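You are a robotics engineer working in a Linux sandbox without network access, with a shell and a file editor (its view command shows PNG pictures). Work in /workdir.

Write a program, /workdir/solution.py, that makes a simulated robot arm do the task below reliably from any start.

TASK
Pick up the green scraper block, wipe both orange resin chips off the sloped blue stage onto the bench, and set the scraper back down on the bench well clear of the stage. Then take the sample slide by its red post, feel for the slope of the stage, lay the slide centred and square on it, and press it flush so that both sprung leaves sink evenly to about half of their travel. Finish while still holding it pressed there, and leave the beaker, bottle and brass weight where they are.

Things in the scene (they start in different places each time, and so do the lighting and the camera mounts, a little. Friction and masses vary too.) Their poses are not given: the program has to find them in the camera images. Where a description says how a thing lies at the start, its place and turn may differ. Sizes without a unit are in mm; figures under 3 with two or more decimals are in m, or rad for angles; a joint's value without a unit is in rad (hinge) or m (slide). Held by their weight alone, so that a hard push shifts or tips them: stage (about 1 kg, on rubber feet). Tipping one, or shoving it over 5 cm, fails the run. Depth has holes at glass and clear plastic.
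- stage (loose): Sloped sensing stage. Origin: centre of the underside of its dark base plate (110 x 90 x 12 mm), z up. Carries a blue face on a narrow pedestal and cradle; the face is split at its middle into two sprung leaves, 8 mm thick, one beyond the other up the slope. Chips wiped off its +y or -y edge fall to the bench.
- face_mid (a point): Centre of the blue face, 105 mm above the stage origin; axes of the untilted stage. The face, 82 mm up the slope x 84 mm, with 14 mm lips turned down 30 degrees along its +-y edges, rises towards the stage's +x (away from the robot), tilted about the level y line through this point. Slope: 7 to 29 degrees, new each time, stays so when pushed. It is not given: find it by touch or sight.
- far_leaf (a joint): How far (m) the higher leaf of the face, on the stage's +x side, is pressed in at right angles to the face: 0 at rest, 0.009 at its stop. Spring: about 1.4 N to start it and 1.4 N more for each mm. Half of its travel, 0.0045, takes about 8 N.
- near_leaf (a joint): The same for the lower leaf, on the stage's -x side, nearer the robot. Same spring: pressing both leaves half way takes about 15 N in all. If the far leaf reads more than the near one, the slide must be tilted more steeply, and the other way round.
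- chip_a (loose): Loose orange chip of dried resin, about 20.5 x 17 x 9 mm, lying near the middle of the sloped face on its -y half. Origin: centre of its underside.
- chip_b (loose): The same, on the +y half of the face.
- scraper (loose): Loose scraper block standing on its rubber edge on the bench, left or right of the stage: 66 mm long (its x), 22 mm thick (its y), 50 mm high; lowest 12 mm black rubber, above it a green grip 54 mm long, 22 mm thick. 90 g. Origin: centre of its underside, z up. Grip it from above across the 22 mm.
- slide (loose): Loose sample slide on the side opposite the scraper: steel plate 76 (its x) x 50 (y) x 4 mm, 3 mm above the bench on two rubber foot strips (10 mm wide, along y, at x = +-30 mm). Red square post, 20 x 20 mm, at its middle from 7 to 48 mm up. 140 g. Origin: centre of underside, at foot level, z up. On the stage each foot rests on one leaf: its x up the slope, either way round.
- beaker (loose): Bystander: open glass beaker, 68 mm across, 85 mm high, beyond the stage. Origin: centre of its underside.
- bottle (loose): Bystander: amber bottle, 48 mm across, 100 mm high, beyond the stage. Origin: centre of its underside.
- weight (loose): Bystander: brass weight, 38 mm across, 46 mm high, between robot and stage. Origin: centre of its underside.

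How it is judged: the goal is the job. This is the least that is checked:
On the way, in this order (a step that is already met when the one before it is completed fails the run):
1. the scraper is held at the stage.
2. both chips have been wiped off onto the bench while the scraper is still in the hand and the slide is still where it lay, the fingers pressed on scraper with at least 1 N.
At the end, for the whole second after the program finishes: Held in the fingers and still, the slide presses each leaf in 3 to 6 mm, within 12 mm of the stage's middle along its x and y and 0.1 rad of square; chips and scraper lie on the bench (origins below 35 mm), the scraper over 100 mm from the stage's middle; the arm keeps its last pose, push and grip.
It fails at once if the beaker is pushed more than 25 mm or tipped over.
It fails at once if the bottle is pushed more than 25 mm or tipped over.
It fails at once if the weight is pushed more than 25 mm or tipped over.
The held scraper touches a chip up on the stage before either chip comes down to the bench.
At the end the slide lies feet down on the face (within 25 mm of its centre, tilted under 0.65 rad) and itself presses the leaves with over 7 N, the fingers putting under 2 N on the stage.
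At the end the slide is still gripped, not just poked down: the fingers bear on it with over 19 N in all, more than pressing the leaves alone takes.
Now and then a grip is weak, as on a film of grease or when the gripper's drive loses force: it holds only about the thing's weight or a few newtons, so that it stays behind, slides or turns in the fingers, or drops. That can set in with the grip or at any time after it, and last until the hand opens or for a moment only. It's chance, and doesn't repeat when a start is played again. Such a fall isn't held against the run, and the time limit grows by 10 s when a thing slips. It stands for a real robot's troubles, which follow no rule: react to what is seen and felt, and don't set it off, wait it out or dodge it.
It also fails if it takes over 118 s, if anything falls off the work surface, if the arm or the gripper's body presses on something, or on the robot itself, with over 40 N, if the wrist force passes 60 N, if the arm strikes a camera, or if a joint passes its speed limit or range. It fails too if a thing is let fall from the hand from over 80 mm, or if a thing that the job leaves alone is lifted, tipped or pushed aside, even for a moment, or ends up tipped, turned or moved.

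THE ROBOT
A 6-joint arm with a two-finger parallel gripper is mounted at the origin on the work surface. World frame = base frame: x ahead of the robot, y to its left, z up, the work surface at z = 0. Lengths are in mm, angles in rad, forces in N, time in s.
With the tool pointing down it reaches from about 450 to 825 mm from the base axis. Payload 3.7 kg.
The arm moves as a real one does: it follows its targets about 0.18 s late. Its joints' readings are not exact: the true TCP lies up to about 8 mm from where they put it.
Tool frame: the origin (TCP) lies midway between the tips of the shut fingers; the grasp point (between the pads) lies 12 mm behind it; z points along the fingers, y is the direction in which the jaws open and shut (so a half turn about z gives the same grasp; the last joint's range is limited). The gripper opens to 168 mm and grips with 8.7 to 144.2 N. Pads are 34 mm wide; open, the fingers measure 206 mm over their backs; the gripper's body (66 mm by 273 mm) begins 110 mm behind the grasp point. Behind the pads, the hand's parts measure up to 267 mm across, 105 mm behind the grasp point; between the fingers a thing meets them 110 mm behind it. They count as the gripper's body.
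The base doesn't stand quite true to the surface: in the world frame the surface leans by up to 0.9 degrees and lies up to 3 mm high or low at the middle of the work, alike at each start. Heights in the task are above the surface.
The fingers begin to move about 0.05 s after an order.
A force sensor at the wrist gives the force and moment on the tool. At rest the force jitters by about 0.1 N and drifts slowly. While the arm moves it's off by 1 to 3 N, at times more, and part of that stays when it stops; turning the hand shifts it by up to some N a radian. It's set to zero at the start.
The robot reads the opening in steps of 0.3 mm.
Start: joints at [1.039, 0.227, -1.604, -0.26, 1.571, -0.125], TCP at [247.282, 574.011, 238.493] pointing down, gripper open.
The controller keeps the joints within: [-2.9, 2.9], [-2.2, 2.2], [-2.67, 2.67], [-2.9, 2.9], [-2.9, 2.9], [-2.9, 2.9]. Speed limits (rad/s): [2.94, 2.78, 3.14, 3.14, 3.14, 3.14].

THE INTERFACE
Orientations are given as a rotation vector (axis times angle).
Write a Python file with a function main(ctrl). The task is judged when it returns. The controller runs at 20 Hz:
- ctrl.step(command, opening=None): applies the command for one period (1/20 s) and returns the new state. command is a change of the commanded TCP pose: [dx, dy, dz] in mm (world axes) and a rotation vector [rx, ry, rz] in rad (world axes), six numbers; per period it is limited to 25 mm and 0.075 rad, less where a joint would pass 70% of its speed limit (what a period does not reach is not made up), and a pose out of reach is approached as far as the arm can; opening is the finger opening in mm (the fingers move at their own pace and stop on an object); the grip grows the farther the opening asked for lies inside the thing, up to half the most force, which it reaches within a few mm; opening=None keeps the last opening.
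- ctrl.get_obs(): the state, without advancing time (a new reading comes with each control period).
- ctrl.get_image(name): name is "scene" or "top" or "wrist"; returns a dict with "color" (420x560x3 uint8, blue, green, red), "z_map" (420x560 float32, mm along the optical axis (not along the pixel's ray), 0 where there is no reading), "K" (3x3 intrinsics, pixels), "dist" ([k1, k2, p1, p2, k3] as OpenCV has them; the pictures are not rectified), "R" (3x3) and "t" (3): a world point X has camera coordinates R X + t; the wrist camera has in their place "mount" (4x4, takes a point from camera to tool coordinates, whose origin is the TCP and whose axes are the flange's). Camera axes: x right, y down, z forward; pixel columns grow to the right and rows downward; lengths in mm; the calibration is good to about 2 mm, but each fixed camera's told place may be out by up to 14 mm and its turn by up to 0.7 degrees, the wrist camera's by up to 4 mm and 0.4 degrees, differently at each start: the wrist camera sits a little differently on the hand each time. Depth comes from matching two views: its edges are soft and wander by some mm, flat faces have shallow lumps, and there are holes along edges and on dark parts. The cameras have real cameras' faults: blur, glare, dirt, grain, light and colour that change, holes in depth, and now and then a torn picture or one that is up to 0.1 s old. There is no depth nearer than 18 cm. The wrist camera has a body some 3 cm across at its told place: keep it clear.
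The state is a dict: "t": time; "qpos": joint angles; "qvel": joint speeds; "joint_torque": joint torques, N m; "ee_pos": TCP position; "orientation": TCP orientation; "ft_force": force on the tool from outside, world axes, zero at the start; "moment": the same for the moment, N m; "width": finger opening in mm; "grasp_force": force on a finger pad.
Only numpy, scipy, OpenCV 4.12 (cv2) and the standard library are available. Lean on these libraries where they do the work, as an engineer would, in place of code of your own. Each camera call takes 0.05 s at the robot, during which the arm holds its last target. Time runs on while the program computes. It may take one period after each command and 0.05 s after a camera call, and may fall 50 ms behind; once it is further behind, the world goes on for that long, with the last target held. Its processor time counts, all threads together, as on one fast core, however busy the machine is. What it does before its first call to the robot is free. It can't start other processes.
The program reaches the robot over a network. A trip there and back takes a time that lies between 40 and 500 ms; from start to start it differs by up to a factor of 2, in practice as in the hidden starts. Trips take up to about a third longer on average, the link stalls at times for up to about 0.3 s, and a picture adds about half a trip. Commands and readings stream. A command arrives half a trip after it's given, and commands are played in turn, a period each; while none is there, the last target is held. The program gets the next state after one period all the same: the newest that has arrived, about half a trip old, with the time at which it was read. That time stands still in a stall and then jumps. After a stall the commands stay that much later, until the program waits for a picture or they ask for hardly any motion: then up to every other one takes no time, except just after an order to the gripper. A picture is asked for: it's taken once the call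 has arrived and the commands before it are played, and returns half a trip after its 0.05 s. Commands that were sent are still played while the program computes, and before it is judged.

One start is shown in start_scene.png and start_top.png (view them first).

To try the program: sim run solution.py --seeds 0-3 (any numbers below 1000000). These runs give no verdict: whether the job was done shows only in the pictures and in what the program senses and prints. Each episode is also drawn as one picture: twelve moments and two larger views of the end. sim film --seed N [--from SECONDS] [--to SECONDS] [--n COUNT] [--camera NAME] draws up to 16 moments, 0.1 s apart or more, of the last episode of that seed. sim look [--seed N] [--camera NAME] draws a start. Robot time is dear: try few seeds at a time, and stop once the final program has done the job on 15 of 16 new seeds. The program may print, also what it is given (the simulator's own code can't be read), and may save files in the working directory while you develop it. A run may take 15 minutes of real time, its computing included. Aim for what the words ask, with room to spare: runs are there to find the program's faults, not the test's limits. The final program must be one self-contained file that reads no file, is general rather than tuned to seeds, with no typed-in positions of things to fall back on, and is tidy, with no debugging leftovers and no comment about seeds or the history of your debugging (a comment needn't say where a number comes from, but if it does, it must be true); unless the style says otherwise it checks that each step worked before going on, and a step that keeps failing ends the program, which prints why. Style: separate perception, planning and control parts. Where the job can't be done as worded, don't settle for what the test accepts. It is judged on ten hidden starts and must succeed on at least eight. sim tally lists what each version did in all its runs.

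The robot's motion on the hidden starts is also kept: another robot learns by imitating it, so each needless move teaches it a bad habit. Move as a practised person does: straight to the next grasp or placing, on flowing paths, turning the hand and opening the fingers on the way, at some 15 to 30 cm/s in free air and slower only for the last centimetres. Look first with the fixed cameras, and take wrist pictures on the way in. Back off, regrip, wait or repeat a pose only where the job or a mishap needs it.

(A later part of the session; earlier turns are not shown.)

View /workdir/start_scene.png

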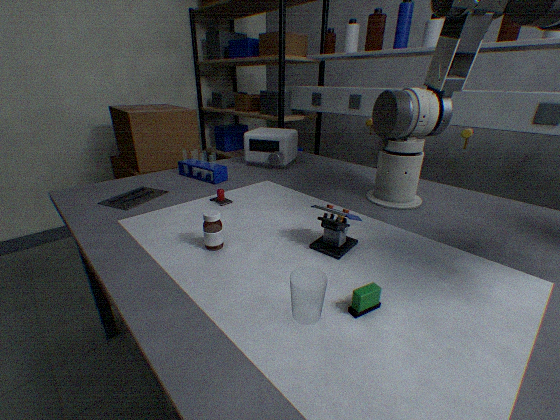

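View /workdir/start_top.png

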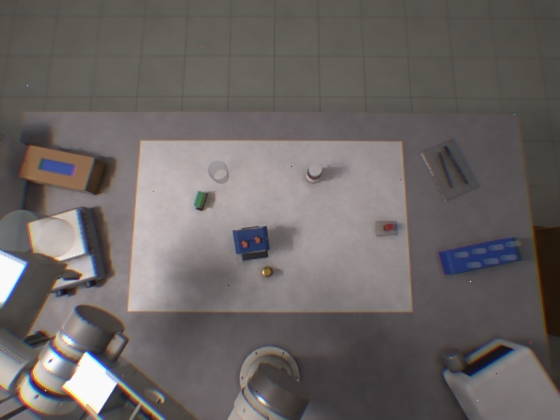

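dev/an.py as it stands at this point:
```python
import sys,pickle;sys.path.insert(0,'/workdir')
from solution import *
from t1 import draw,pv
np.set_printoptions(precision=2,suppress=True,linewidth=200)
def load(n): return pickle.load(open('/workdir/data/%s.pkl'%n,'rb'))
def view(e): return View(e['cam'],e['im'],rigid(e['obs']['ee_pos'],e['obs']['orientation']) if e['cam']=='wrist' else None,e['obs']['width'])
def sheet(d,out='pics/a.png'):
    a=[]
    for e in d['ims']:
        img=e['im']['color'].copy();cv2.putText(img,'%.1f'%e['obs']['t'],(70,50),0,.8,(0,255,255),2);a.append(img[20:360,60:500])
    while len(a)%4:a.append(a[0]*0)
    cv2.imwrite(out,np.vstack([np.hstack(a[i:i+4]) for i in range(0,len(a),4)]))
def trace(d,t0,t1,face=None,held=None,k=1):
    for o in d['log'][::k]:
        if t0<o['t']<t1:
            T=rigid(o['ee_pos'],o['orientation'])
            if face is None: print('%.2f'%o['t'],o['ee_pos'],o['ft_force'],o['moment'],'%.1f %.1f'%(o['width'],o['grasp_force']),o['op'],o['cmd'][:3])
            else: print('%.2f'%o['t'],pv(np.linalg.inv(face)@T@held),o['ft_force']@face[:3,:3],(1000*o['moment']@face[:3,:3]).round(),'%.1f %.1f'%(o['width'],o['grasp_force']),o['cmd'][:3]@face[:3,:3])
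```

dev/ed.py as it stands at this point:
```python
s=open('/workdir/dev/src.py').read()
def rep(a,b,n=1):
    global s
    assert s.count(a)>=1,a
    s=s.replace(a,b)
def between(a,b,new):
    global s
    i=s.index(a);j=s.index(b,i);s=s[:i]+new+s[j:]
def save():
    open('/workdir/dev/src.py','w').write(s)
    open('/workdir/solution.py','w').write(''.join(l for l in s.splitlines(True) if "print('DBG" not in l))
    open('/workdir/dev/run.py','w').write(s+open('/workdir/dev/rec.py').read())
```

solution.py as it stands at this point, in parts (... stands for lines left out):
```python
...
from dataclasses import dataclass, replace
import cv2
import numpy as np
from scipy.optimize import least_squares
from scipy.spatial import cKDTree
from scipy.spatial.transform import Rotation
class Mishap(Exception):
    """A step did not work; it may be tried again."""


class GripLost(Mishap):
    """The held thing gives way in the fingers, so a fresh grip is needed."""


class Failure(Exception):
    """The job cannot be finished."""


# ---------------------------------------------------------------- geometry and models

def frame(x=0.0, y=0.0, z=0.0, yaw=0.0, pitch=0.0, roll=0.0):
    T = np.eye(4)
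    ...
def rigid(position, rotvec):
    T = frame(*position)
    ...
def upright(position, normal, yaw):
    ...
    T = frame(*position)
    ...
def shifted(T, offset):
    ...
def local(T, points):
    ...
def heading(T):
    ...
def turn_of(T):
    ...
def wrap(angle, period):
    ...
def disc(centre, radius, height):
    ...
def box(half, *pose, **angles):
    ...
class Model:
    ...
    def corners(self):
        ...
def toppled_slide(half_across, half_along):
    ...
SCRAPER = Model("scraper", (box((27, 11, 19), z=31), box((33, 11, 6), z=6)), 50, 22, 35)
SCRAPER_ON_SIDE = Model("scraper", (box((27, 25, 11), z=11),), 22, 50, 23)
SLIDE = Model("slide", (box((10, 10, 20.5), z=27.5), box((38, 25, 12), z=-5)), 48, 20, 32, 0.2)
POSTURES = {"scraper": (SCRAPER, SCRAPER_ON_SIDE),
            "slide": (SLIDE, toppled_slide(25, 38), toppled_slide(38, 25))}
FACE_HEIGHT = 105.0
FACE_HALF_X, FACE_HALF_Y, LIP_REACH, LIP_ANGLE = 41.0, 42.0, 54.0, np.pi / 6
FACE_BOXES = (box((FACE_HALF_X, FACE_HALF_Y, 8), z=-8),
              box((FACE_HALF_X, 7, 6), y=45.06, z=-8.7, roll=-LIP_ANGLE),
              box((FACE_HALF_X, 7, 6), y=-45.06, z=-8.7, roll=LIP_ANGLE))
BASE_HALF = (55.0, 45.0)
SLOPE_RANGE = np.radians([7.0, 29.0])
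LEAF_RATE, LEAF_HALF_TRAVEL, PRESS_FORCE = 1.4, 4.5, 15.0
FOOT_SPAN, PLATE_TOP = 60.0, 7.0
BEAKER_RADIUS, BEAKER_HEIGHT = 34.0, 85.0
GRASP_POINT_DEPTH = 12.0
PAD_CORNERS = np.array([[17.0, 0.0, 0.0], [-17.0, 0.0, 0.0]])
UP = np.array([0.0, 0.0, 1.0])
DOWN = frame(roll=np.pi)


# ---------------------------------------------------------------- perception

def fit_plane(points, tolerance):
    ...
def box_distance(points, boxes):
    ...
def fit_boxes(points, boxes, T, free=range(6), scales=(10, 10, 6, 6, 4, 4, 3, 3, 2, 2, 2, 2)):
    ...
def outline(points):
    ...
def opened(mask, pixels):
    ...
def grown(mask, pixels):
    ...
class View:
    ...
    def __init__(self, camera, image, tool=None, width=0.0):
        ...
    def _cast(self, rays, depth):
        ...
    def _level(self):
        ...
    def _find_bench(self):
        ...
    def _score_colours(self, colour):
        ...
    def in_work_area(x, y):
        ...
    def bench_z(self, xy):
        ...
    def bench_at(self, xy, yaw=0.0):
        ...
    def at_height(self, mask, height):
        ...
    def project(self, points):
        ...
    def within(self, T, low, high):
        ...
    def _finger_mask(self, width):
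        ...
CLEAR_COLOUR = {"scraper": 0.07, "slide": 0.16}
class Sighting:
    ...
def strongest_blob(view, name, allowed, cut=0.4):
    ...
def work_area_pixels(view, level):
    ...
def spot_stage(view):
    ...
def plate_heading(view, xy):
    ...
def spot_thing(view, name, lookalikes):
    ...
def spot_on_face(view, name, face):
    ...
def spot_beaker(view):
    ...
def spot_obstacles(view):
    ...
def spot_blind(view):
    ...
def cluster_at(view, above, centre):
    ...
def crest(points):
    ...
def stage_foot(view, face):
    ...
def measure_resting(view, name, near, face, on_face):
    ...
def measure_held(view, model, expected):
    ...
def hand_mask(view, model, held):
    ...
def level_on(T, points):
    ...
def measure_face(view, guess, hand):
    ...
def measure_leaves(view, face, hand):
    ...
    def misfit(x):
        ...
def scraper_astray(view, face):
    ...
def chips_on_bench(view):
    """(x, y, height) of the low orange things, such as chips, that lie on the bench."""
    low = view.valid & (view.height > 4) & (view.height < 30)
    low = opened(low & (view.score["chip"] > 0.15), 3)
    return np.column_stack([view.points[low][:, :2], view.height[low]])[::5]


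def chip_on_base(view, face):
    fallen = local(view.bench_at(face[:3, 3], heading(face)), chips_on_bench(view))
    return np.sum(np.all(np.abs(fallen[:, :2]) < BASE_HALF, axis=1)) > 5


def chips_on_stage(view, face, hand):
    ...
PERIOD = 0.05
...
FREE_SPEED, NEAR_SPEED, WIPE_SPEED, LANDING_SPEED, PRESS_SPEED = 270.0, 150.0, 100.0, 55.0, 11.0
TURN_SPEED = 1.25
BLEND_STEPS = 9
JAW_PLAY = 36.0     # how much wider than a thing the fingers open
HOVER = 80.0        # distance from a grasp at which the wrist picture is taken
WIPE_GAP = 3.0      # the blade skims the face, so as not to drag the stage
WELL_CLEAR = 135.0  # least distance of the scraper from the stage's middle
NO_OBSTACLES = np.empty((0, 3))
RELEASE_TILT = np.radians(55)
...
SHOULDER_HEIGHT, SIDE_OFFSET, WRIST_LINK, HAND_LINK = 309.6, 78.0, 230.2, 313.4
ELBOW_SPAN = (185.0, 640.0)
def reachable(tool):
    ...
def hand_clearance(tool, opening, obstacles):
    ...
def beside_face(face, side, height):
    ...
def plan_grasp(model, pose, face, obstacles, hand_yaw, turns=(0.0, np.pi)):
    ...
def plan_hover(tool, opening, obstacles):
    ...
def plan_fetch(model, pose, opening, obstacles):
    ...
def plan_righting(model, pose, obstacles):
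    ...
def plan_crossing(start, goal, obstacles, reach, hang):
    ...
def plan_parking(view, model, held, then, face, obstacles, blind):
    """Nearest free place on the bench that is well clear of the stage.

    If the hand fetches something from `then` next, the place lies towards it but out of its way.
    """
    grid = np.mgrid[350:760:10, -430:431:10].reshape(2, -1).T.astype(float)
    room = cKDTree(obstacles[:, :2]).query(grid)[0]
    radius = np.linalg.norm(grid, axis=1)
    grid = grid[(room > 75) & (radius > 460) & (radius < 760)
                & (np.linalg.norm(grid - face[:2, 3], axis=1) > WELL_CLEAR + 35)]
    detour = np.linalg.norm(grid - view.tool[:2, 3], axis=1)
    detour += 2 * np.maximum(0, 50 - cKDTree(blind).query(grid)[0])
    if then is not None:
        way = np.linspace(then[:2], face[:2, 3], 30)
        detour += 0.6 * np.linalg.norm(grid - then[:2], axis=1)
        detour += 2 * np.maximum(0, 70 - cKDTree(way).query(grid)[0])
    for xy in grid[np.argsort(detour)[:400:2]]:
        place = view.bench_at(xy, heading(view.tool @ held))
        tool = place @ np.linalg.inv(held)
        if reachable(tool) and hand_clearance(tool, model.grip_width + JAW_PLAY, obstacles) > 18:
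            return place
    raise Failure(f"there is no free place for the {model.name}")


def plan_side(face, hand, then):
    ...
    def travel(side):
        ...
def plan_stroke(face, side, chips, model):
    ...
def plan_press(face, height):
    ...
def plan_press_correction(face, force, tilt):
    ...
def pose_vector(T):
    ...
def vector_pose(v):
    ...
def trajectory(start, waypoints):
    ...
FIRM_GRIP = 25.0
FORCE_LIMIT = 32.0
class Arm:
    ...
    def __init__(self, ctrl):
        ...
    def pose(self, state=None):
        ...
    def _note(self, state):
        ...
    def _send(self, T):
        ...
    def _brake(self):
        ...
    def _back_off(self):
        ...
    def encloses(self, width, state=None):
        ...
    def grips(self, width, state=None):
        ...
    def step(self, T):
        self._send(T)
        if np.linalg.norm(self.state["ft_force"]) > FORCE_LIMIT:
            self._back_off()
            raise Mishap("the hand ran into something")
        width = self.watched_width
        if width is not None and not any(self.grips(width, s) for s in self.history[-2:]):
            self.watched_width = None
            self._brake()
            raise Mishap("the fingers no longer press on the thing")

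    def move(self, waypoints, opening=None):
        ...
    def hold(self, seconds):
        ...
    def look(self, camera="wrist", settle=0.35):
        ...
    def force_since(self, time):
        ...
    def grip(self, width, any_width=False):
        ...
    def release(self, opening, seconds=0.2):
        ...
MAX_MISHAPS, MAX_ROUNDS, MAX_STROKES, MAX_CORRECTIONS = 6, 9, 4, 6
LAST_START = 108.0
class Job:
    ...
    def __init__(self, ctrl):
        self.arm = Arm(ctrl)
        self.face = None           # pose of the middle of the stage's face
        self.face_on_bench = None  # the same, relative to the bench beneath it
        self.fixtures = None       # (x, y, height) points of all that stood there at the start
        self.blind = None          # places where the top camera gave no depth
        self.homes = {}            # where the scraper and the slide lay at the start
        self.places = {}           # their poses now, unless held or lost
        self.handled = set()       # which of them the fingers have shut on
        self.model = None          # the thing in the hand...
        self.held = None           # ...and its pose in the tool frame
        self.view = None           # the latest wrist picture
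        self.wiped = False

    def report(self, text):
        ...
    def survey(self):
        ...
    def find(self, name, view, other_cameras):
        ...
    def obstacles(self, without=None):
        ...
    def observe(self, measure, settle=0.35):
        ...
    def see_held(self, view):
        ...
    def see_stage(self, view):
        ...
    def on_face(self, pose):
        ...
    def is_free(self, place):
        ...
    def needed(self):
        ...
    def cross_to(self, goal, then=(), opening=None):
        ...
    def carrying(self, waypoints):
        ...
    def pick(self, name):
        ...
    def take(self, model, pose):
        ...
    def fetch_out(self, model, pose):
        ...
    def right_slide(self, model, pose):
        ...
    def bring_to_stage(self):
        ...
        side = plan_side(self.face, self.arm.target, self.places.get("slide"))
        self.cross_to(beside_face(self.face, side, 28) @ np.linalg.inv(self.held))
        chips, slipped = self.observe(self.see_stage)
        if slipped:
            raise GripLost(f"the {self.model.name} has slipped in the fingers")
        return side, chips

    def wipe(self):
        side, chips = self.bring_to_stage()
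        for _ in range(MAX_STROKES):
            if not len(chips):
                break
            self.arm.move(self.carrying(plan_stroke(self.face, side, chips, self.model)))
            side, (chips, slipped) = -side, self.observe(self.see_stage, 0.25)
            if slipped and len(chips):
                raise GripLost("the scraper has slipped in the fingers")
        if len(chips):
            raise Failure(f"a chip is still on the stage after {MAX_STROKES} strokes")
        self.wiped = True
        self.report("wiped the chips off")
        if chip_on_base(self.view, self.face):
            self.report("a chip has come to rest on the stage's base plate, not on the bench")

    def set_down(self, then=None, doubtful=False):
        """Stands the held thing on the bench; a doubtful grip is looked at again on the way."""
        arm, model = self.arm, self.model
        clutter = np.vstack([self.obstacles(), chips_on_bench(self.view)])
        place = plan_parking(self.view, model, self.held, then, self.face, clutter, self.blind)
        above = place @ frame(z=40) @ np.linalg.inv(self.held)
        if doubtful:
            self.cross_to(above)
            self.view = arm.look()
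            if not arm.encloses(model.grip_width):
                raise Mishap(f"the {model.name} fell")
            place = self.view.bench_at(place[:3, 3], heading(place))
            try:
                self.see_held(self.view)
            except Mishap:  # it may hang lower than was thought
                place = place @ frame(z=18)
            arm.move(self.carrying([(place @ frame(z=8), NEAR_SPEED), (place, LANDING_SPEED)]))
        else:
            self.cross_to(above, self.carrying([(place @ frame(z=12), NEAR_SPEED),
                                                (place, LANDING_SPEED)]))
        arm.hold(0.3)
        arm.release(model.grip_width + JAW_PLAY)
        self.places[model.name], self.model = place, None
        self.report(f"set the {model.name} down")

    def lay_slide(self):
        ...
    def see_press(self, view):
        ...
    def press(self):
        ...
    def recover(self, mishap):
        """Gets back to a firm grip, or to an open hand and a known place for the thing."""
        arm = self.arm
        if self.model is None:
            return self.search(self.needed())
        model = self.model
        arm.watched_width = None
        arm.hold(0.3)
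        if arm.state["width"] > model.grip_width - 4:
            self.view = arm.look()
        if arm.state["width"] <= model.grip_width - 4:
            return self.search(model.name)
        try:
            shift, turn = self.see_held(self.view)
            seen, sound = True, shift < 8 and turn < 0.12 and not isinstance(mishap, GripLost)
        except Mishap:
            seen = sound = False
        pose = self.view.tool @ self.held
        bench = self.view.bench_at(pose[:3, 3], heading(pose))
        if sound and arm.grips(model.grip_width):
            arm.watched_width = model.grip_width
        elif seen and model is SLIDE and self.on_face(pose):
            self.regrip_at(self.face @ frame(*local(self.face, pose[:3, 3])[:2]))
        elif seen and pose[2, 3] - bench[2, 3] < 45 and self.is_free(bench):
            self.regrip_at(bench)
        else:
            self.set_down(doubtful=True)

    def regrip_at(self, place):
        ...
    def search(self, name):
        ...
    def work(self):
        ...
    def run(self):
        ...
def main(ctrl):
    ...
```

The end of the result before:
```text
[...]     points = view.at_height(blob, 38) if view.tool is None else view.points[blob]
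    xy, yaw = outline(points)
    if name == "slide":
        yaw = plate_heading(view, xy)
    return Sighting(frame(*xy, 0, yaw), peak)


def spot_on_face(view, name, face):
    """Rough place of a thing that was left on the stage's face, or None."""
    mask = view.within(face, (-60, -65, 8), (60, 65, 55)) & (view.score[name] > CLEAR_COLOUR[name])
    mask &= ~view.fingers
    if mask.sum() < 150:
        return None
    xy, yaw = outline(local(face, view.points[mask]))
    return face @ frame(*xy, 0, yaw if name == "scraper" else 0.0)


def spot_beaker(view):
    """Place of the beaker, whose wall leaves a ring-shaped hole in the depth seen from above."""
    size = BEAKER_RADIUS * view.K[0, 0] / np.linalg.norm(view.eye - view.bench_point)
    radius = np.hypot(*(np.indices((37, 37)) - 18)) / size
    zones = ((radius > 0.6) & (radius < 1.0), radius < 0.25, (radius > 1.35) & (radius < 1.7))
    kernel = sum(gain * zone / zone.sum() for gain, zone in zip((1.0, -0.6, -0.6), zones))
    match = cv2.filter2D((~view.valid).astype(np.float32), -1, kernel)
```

```bash
cd /workdir/dev; ls -t ../data | head -40; python3 - <<'E'
from an import *
import glob,os
fs=sorted(glob.glob('../data/r_*.pkl'),key=os.path.getmtime)[-22:]
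tiles=[]
for f in fs:
    d=load(os.path.basename(f)[:-4])
    es=[e for e in d['ims'] if e['cam']=='wrist' and e['model']=='scraper']
    if len(es)<2: continue
    e=es[-1]; v=view(e); face=e['face']
    nxt=[x for x in d['ims'] if x['model'] is None and x['i']>e['i'] and 'scraper' in x['places']]
    flat=frame(*face[:2,3],0,heading(face))
    c=chips_on_bench(v)
    from scipy.cluster.hierarchy import fclusterdata
    cs=[]
    if len(c)>2:
        l=fclusterdata(c[:,:2],8,'distance'); cs=[(local(flat,c[l==k]).mean(0)[:2].round().tolist(),int((l==k).sum())) for k in set(l)]
    print(f[8:-4],'slope %.0f'%np.degrees(np.arcsin(face[2,0])),'hand',local(flat,v.tool[:3,3]).round(),'park',local(flat,nxt[0]['places']['scraper'][:3,3]).round() if nxt else None,cs)
    img=e['im']['color'].copy()
    if nxt:
        p=v.project(nxt[0]['places']['scraper'][:3,3][None])[0]; cv2.circle(img,(int(p[0]),int(p[1])),20,(0,0,255),2)
    tiles.append(cv2.resize(img,(420,315)))
tiles=tiles[-12:]
while len(tiles)%4: tiles.append(tiles[0]*0)
cv2.imwrite('../pics/a.png',np.vstack([np.hstack(tiles[i:i+4]) for i in range(0,len(tiles),4)]))
E
```

View /workdir/pics/a.png

```text
r_15785721278.pkl
r_15763956316.pkl
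r_15300692022.pkl
r_15301363952.pkl
r_15279426579.pkl
r_15279159370.pkl
r_15279368701.pkl
r_15279286911.pkl
r_15244111181.pkl
r_15144443412.pkl
r_15096769376.pkl
r_15096809749.pkl
r_15057374932.pkl
r_14937720492.pkl
r_14937911982.pkl
r_14918444684.pkl
r_14848985946.pkl
old
r_14612946866.pkl
r_14567226131.pkl
r_14533089622.pkl
r_14490027223.pkl
r_004373759.pkl
r_004373920.pkl
r_004373761.pkl
p1_1799213739589.pkl
p1_1799213738541.pkl
p1_1799213738113.pkl
p1_1799213737919.pkl
p0_1799213620757.pkl
p0_1799213619911.pkl
p0_1799213615855.pkl
p0_1799213615653.pkl
p0_1799213615504.pkl
p0_1799213614704.pkl
r_004373759 slope 12 hand [ -26. -103.  140.] park [ -27. -181.   -8.] []
r_14490027223 slope 10 hand [ -23. -101.  142.] park [  67. -184.   -9.] []
r_14533089622 slope 14 hand [-28. 102. 146.] park [-27. 171.  -4.] [([22.0, 379.0], 63), ([61.0, 163.0], 37)]
r_14567226131 slope 8 hand [ -21. -100.  143.] park [ -33. -171.   -8.] [([40.0, -266.0], 29)]
r_14612946866 slope 21 hand [ -30. -101.  138.] park [ -90. -144.   -8.] []
r_14848985946 slope 8 hand [ -20. -100.  143.] park [ -45. -162.   -8.] [([38.0, -266.0], 29)]
r_14918444684 slope 28 hand [ -40. -101.  138.] park [  31. -217.   -3.] [([138.0, -266.0], 46), ([-4.0, -137.0], 20), ([11.0, -89.0], 10)]
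r_14937720492 slope 19 hand [-28.  97. 138.] park [ -84. -155.   -6.] []
r_15057374932 slope 28 hand [ -40. -102.  137.] park [  19. -198.   -4.] [([137.0, -266.0], 42), ([20.0, -115.0], 8)]
r_15096809749 slope 20 hand [ -32. -103.  142.] park [ -44. -165.   -7.] [([75.0, -357.0], 15)]
r_15096769376 slope 11 hand [ -22. -101.  136.] park [-102. -138.   -7.] [([-81.0, 187.0], 54), ([-38.0, 126.0], 21)]
r_15144443412 slope 28 hand [ -36. -101.  134.] park [ -75. -156.   -6.] [([34.0, -76.0], 3)]
r_15244111181 slope 28 hand [ -27. -101.  138.] park [ -74. -157.   -6.] [([-5.0, -444.0], 9), ([51.0, -92.0], 10)]
r_15279286911 slope 21 hand [ -20. -102.  142.] park [  -1. -172.   -8.] []
r_15279368701 slope 17 hand [ -17. -101.  140.] park [-148. -112.  -10.] [([32.0, -78.0], 33)]
r_15279159370 slope 16 hand [-15. 100. 145.] park [ 50. 169.  -6.] [([-37.0, 355.0], 10), ([-135.0, -99.0], 168), ([-1.0, 79.0], 23)]
r_15279426579 slope 14 hand [-16.  99. 141.] park [ 35. 165.  -8.] [([-59.0, 342.0], 30)]
r_15301363952 slope 19 hand [-21.  97. 141.] park [-49. 165.  -8.] []
r_15300692022 slope 21 hand [ -25. -103.  145.] park [  60. -176.   -2.] [([184.0, -349.0], 71)]
r_15785721278 slope 15 hand [-17. 104. 143.] park [-12. 168.  -7.] []
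```

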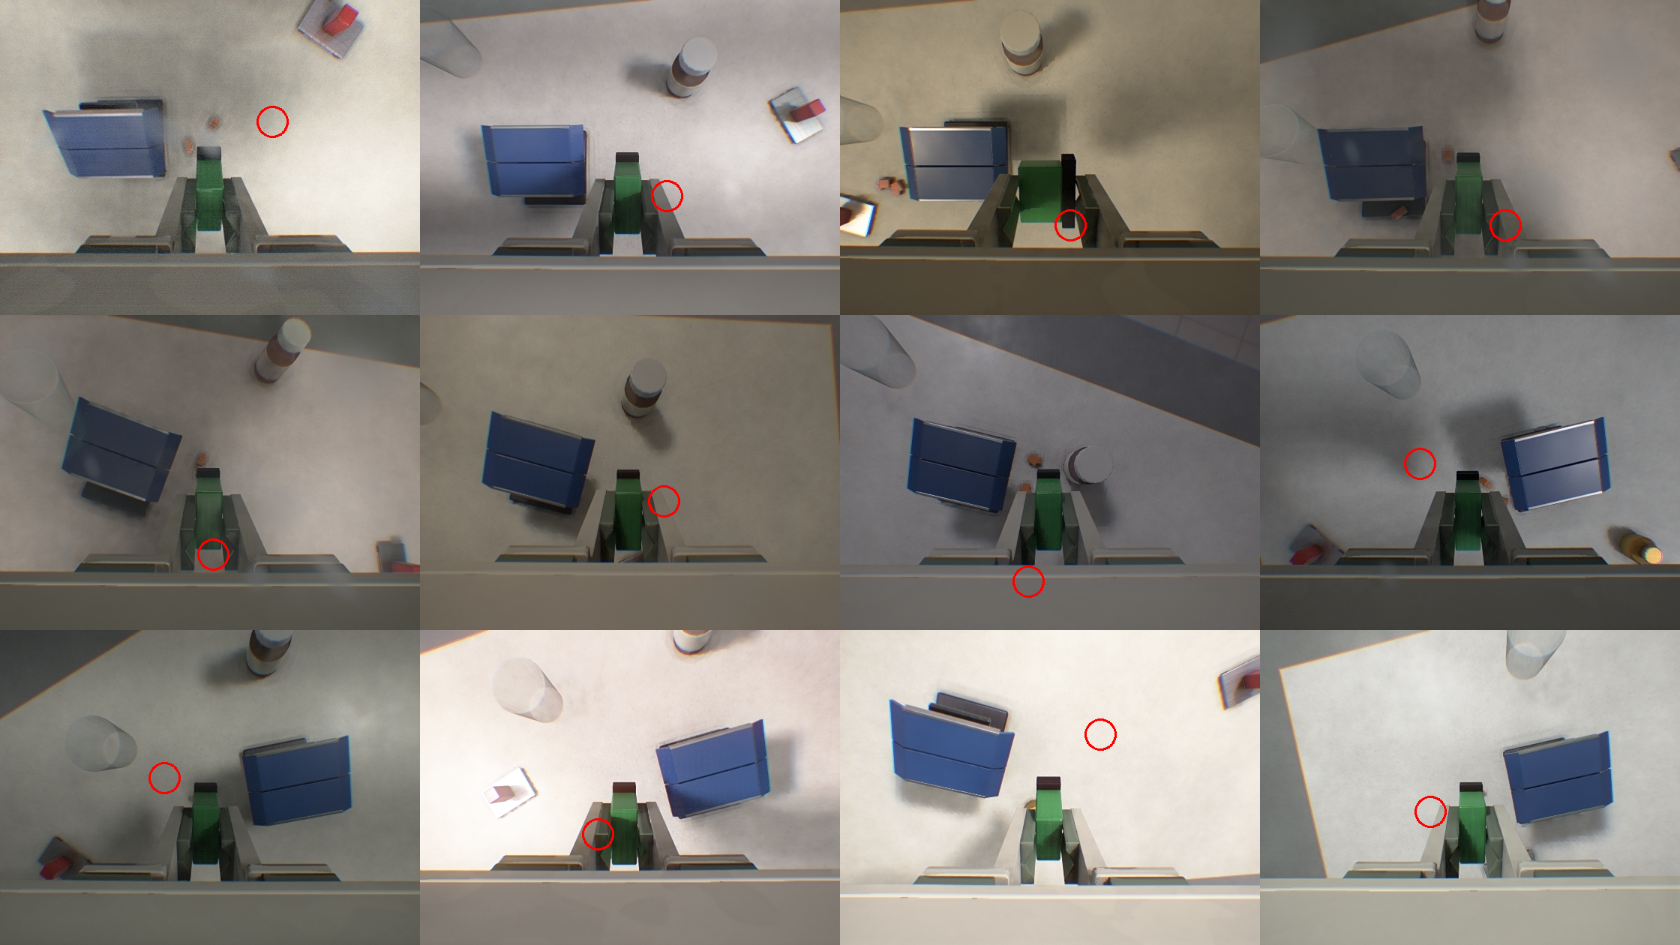

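```bash
cd /workdir/dev; python3 - <<'E'
from ed import *
rep('''class Failure(Exception):''','''class Bump(Mishap):
    """The hand or its load met something that was not seen."""


class Failure(Exception):''')
rep('raise Mishap("the hand ran into something")','raise Bump("the hand ran into something")')
rep('''def chip_on_base(view, face):''','''def hidden_bench(view, centre):
    """Places on the bench where a chip that fell at `centre` may lie unseen, as behind the hand."""
    offsets = np.mgrid[-CHIP_ROLL:CHIP_ROLL:10, -CHIP_ROLL:CHIP_ROLL:10].reshape(2, -1).T
    xy = centre[:2] + offsets[np.linalg.norm(offsets, axis=1) < CHIP_ROLL]
    pixels = view.project(np.column_stack([xy, np.full(len(xy), view.bench_z(centre))])[None])
    shown = ~opened(~view.valid | (view.height > 30), 9)
    return xy[cv2.remap(shown.astype(np.uint8), pixels, None, cv2.INTER_NEAREST)[0] == 0]


def chip_on_base(view, face):''')
rep('''GRASP_POINT_DEPTH = 12.0
''','''CHIP_ROLL = 110.0  # how far a falling chip may tumble
GRASP_POINT_DEPTH = 12.0
''')
rep("detour += 2 * np.maximum(0, 50 - cKDTree(blind).query(grid)[0])","detour += 6 * np.maximum(0, 50 - cKDTree(blind).query(grid)[0])")
rep("self.blind = None          # places where the top camera gave no depth","self.blind = None          # places on the bench where something may lie unseen")
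between('''    def wipe(self):''','''    def set_down(self''','''    def wipe(self):
        side, chips = self.bring_to_stage()
        for _ in range(MAX_STROKES):
            if not len(chips):
                break
            self.strokes += 1
            self.arm.move(self.carrying(plan_stroke(self.face, side, chips, self.model)))
            side, (chips, slipped) = -side, self.observe(self.see_stage, 0.25)
            fall = beside_face(self.face, side, 0)[:3, 3]
            self.blind = np.vstack([self.blind, hidden_bench(self.view, fall)])
            if slipped and len(chips):
                raise GripLost("the scraper has slipped in the fingers")
        if len(chips):
            raise Failure(f"a chip is still on the stage after {MAX_STROKES} strokes")
        self.wiped = True
        self.report("wiped the chips off" if self.strokes
                    else "no chip lay on the stage, so none could be wiped off")
        if chip_on_base(self.view, self.face):
            self.report("a chip has come to rest on the stage's base plate, not on the bench")

''')
rep('''        self.wiped = False
''','''        self.strokes = 0
        self.wiped = False
''')
rep('''        if sound and arm.grips(model.grip_width):
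''','''        if isinstance(mishap, Bump) and pose[2, 3] - bench[2, 3] < 60:  # something lies under it
            self.fixtures = np.vstack([self.fixtures, disc(pose[:3, 3], 30, 20)])
        if sound and arm.grips(model.grip_width):
''')
save()
E
grep -n "def set_down" -B3 src.py; awk 'length>100' ../solution.py
python3 - <<'E'
from an import *
import glob,os,time
fs=sorted(glob.glob('../data/r_*.pkl'),key=os.path.getmtime)[-22:]
tiles=[]
for f in fs:
    d=load(os.path.basename(f)[:-4])
    es=[e for e in d['ims'] if e['cam']=='wrist' and e['model']=='scraper']
    if len(es)<2: continue
    View._rays.clear()
    e=es[1]; v=view(e); face=e['face']; top=view(d['ims'][0])
    flat=frame(*face[:2,3],0,heading(face))
    side=np.sign(local(face,v.tool[:3,3])[1])
    if e['held'] is None or abs(abs(local(face,v.tool[:3,3])[1])-102)>15: continue
    t=time.time();hid=hidden_bench(v,beside_face(face,side,0)[:3,3]);t=time.time()-t
    fx=spot_obstacles(top); sl=e['places']['slide']
    ob=np.vstack([fx,disc(sl[:3,3],35,52),chips_on_bench(v)])
    img=e['im']['color'].copy(); out=[]
    for bl,col in ((spot_blind(top),(0,0,255)),(np.vstack([spot_blind(top),hid]),(0,255,0))):
        p=plan_parking(v,SCRAPER,e['held'],sl[:3,3],face,ob,bl); out.append(local(flat,p[:3,3])[:2].round())
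        c=v.project(local(np.linalg.inv(p),np.array([[33,11,0],[33,-11,0],[-33,-11,0],[-33,11,0.]]))); cv2.polylines(img,[c.astype(np.int32)],True,col,2)
    for q in v.project(np.column_stack([hid,np.full(len(hid),v.bench_point[2])])): cv2.circle(img,(int(q[0]),int(q[1])),1,(0,255,255),-1)
    print(f[8:-4],out,local(flat,sl[:3,3]).round(),'%.3f'%t)
    tiles.append(cv2.resize(img,(420,315)))
tiles=tiles[-12:]
while len(tiles)%4: tiles.append(tiles[0]*0)
cv2.imwrite('../pics/a.png',np.vstack([np.hstack(tiles[i:i+4]) for i in range(0,len(tiles),4)]))
E
```

View /workdir/pics/a.png

```text
1135-        if chip_on_base(self.view, self.face):
1136-            self.report("a chip has come to rest on the stage's base plate, not on the bench")
1137-
1138:    def set_down(self, then=None, doubtful=False):
r_004373759 [array([ -50., -165.]), array([ -41., -214.])] [  76. -525.    0.] 0.008
r_14490027223 [array([-75., 155.]), array([ 130., -114.])] [ 132. -459.    0.] 0.001
r_14567226131 [array([ -43., -172.]), array([ -64., -227.])] [  41. -276.    0.] 0.001
r_14612946866 [array([ -83., -157.]), array([-144., -193.])] [-305. -225.    0.] 0.001
r_14848985946 [array([ -44., -172.]), array([ -65., -226.])] [  39. -277.    0.] 0.001
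r_14918444684 [array([  31., -217.]), array([  31., -217.])] [ 144. -273.    0.] 0.001
r_14937720492 [array([ -84., -155.]), array([ -84., -155.])] [ -26. -423.    0.] 0.001
r_15057374932 [array([   4., -198.]), array([   4., -198.])] [ 123. -281.    0.] 0.001
r_15096809749 [array([ -44., -165.]), array([ -29., -213.])] [  71. -369.    0.] 0.001
r_15096769376 [array([-102., -138.]), array([-145.,   99.])] [-87. 196.   0.] 0.001
r_15144443412 [array([  66., -209.]), array([  66., -209.])] [ -10. -458.    0.] 0.001
r_15244111181 [array([  70., -186.]), array([  70., -186.])] [  -8. -458.    0.] 0.001
r_15279286911 [array([  -1., -172.]), array([   7., -233.])] [-112. -174.    0.] 0.001
r_15279368701 [array([-137., -103.]), array([ -22., -237.])] [-132. -226.    0.] 0.001
r_15279159370 [array([ 50., 169.]), array([ 60., 179.])] [-52. 359.   0.] 0.001
r_15279426579 [array([ -45., -165.]), array([-113.,  128.])] [-81. 333.   0.] 0.001
r_15301363952 [array([-49., 165.]), array([-68., 255.])] [ 42. 288.   0.] 0.002
r_15300692022 [array([-104.,  134.]), array([-168.,  135.])] [-55.  -5.   0.] 0.001
r_15785721278 [array([ 68., 178.]), array([ 78., 168.])] [-132.   68.    0.] 0.001
```

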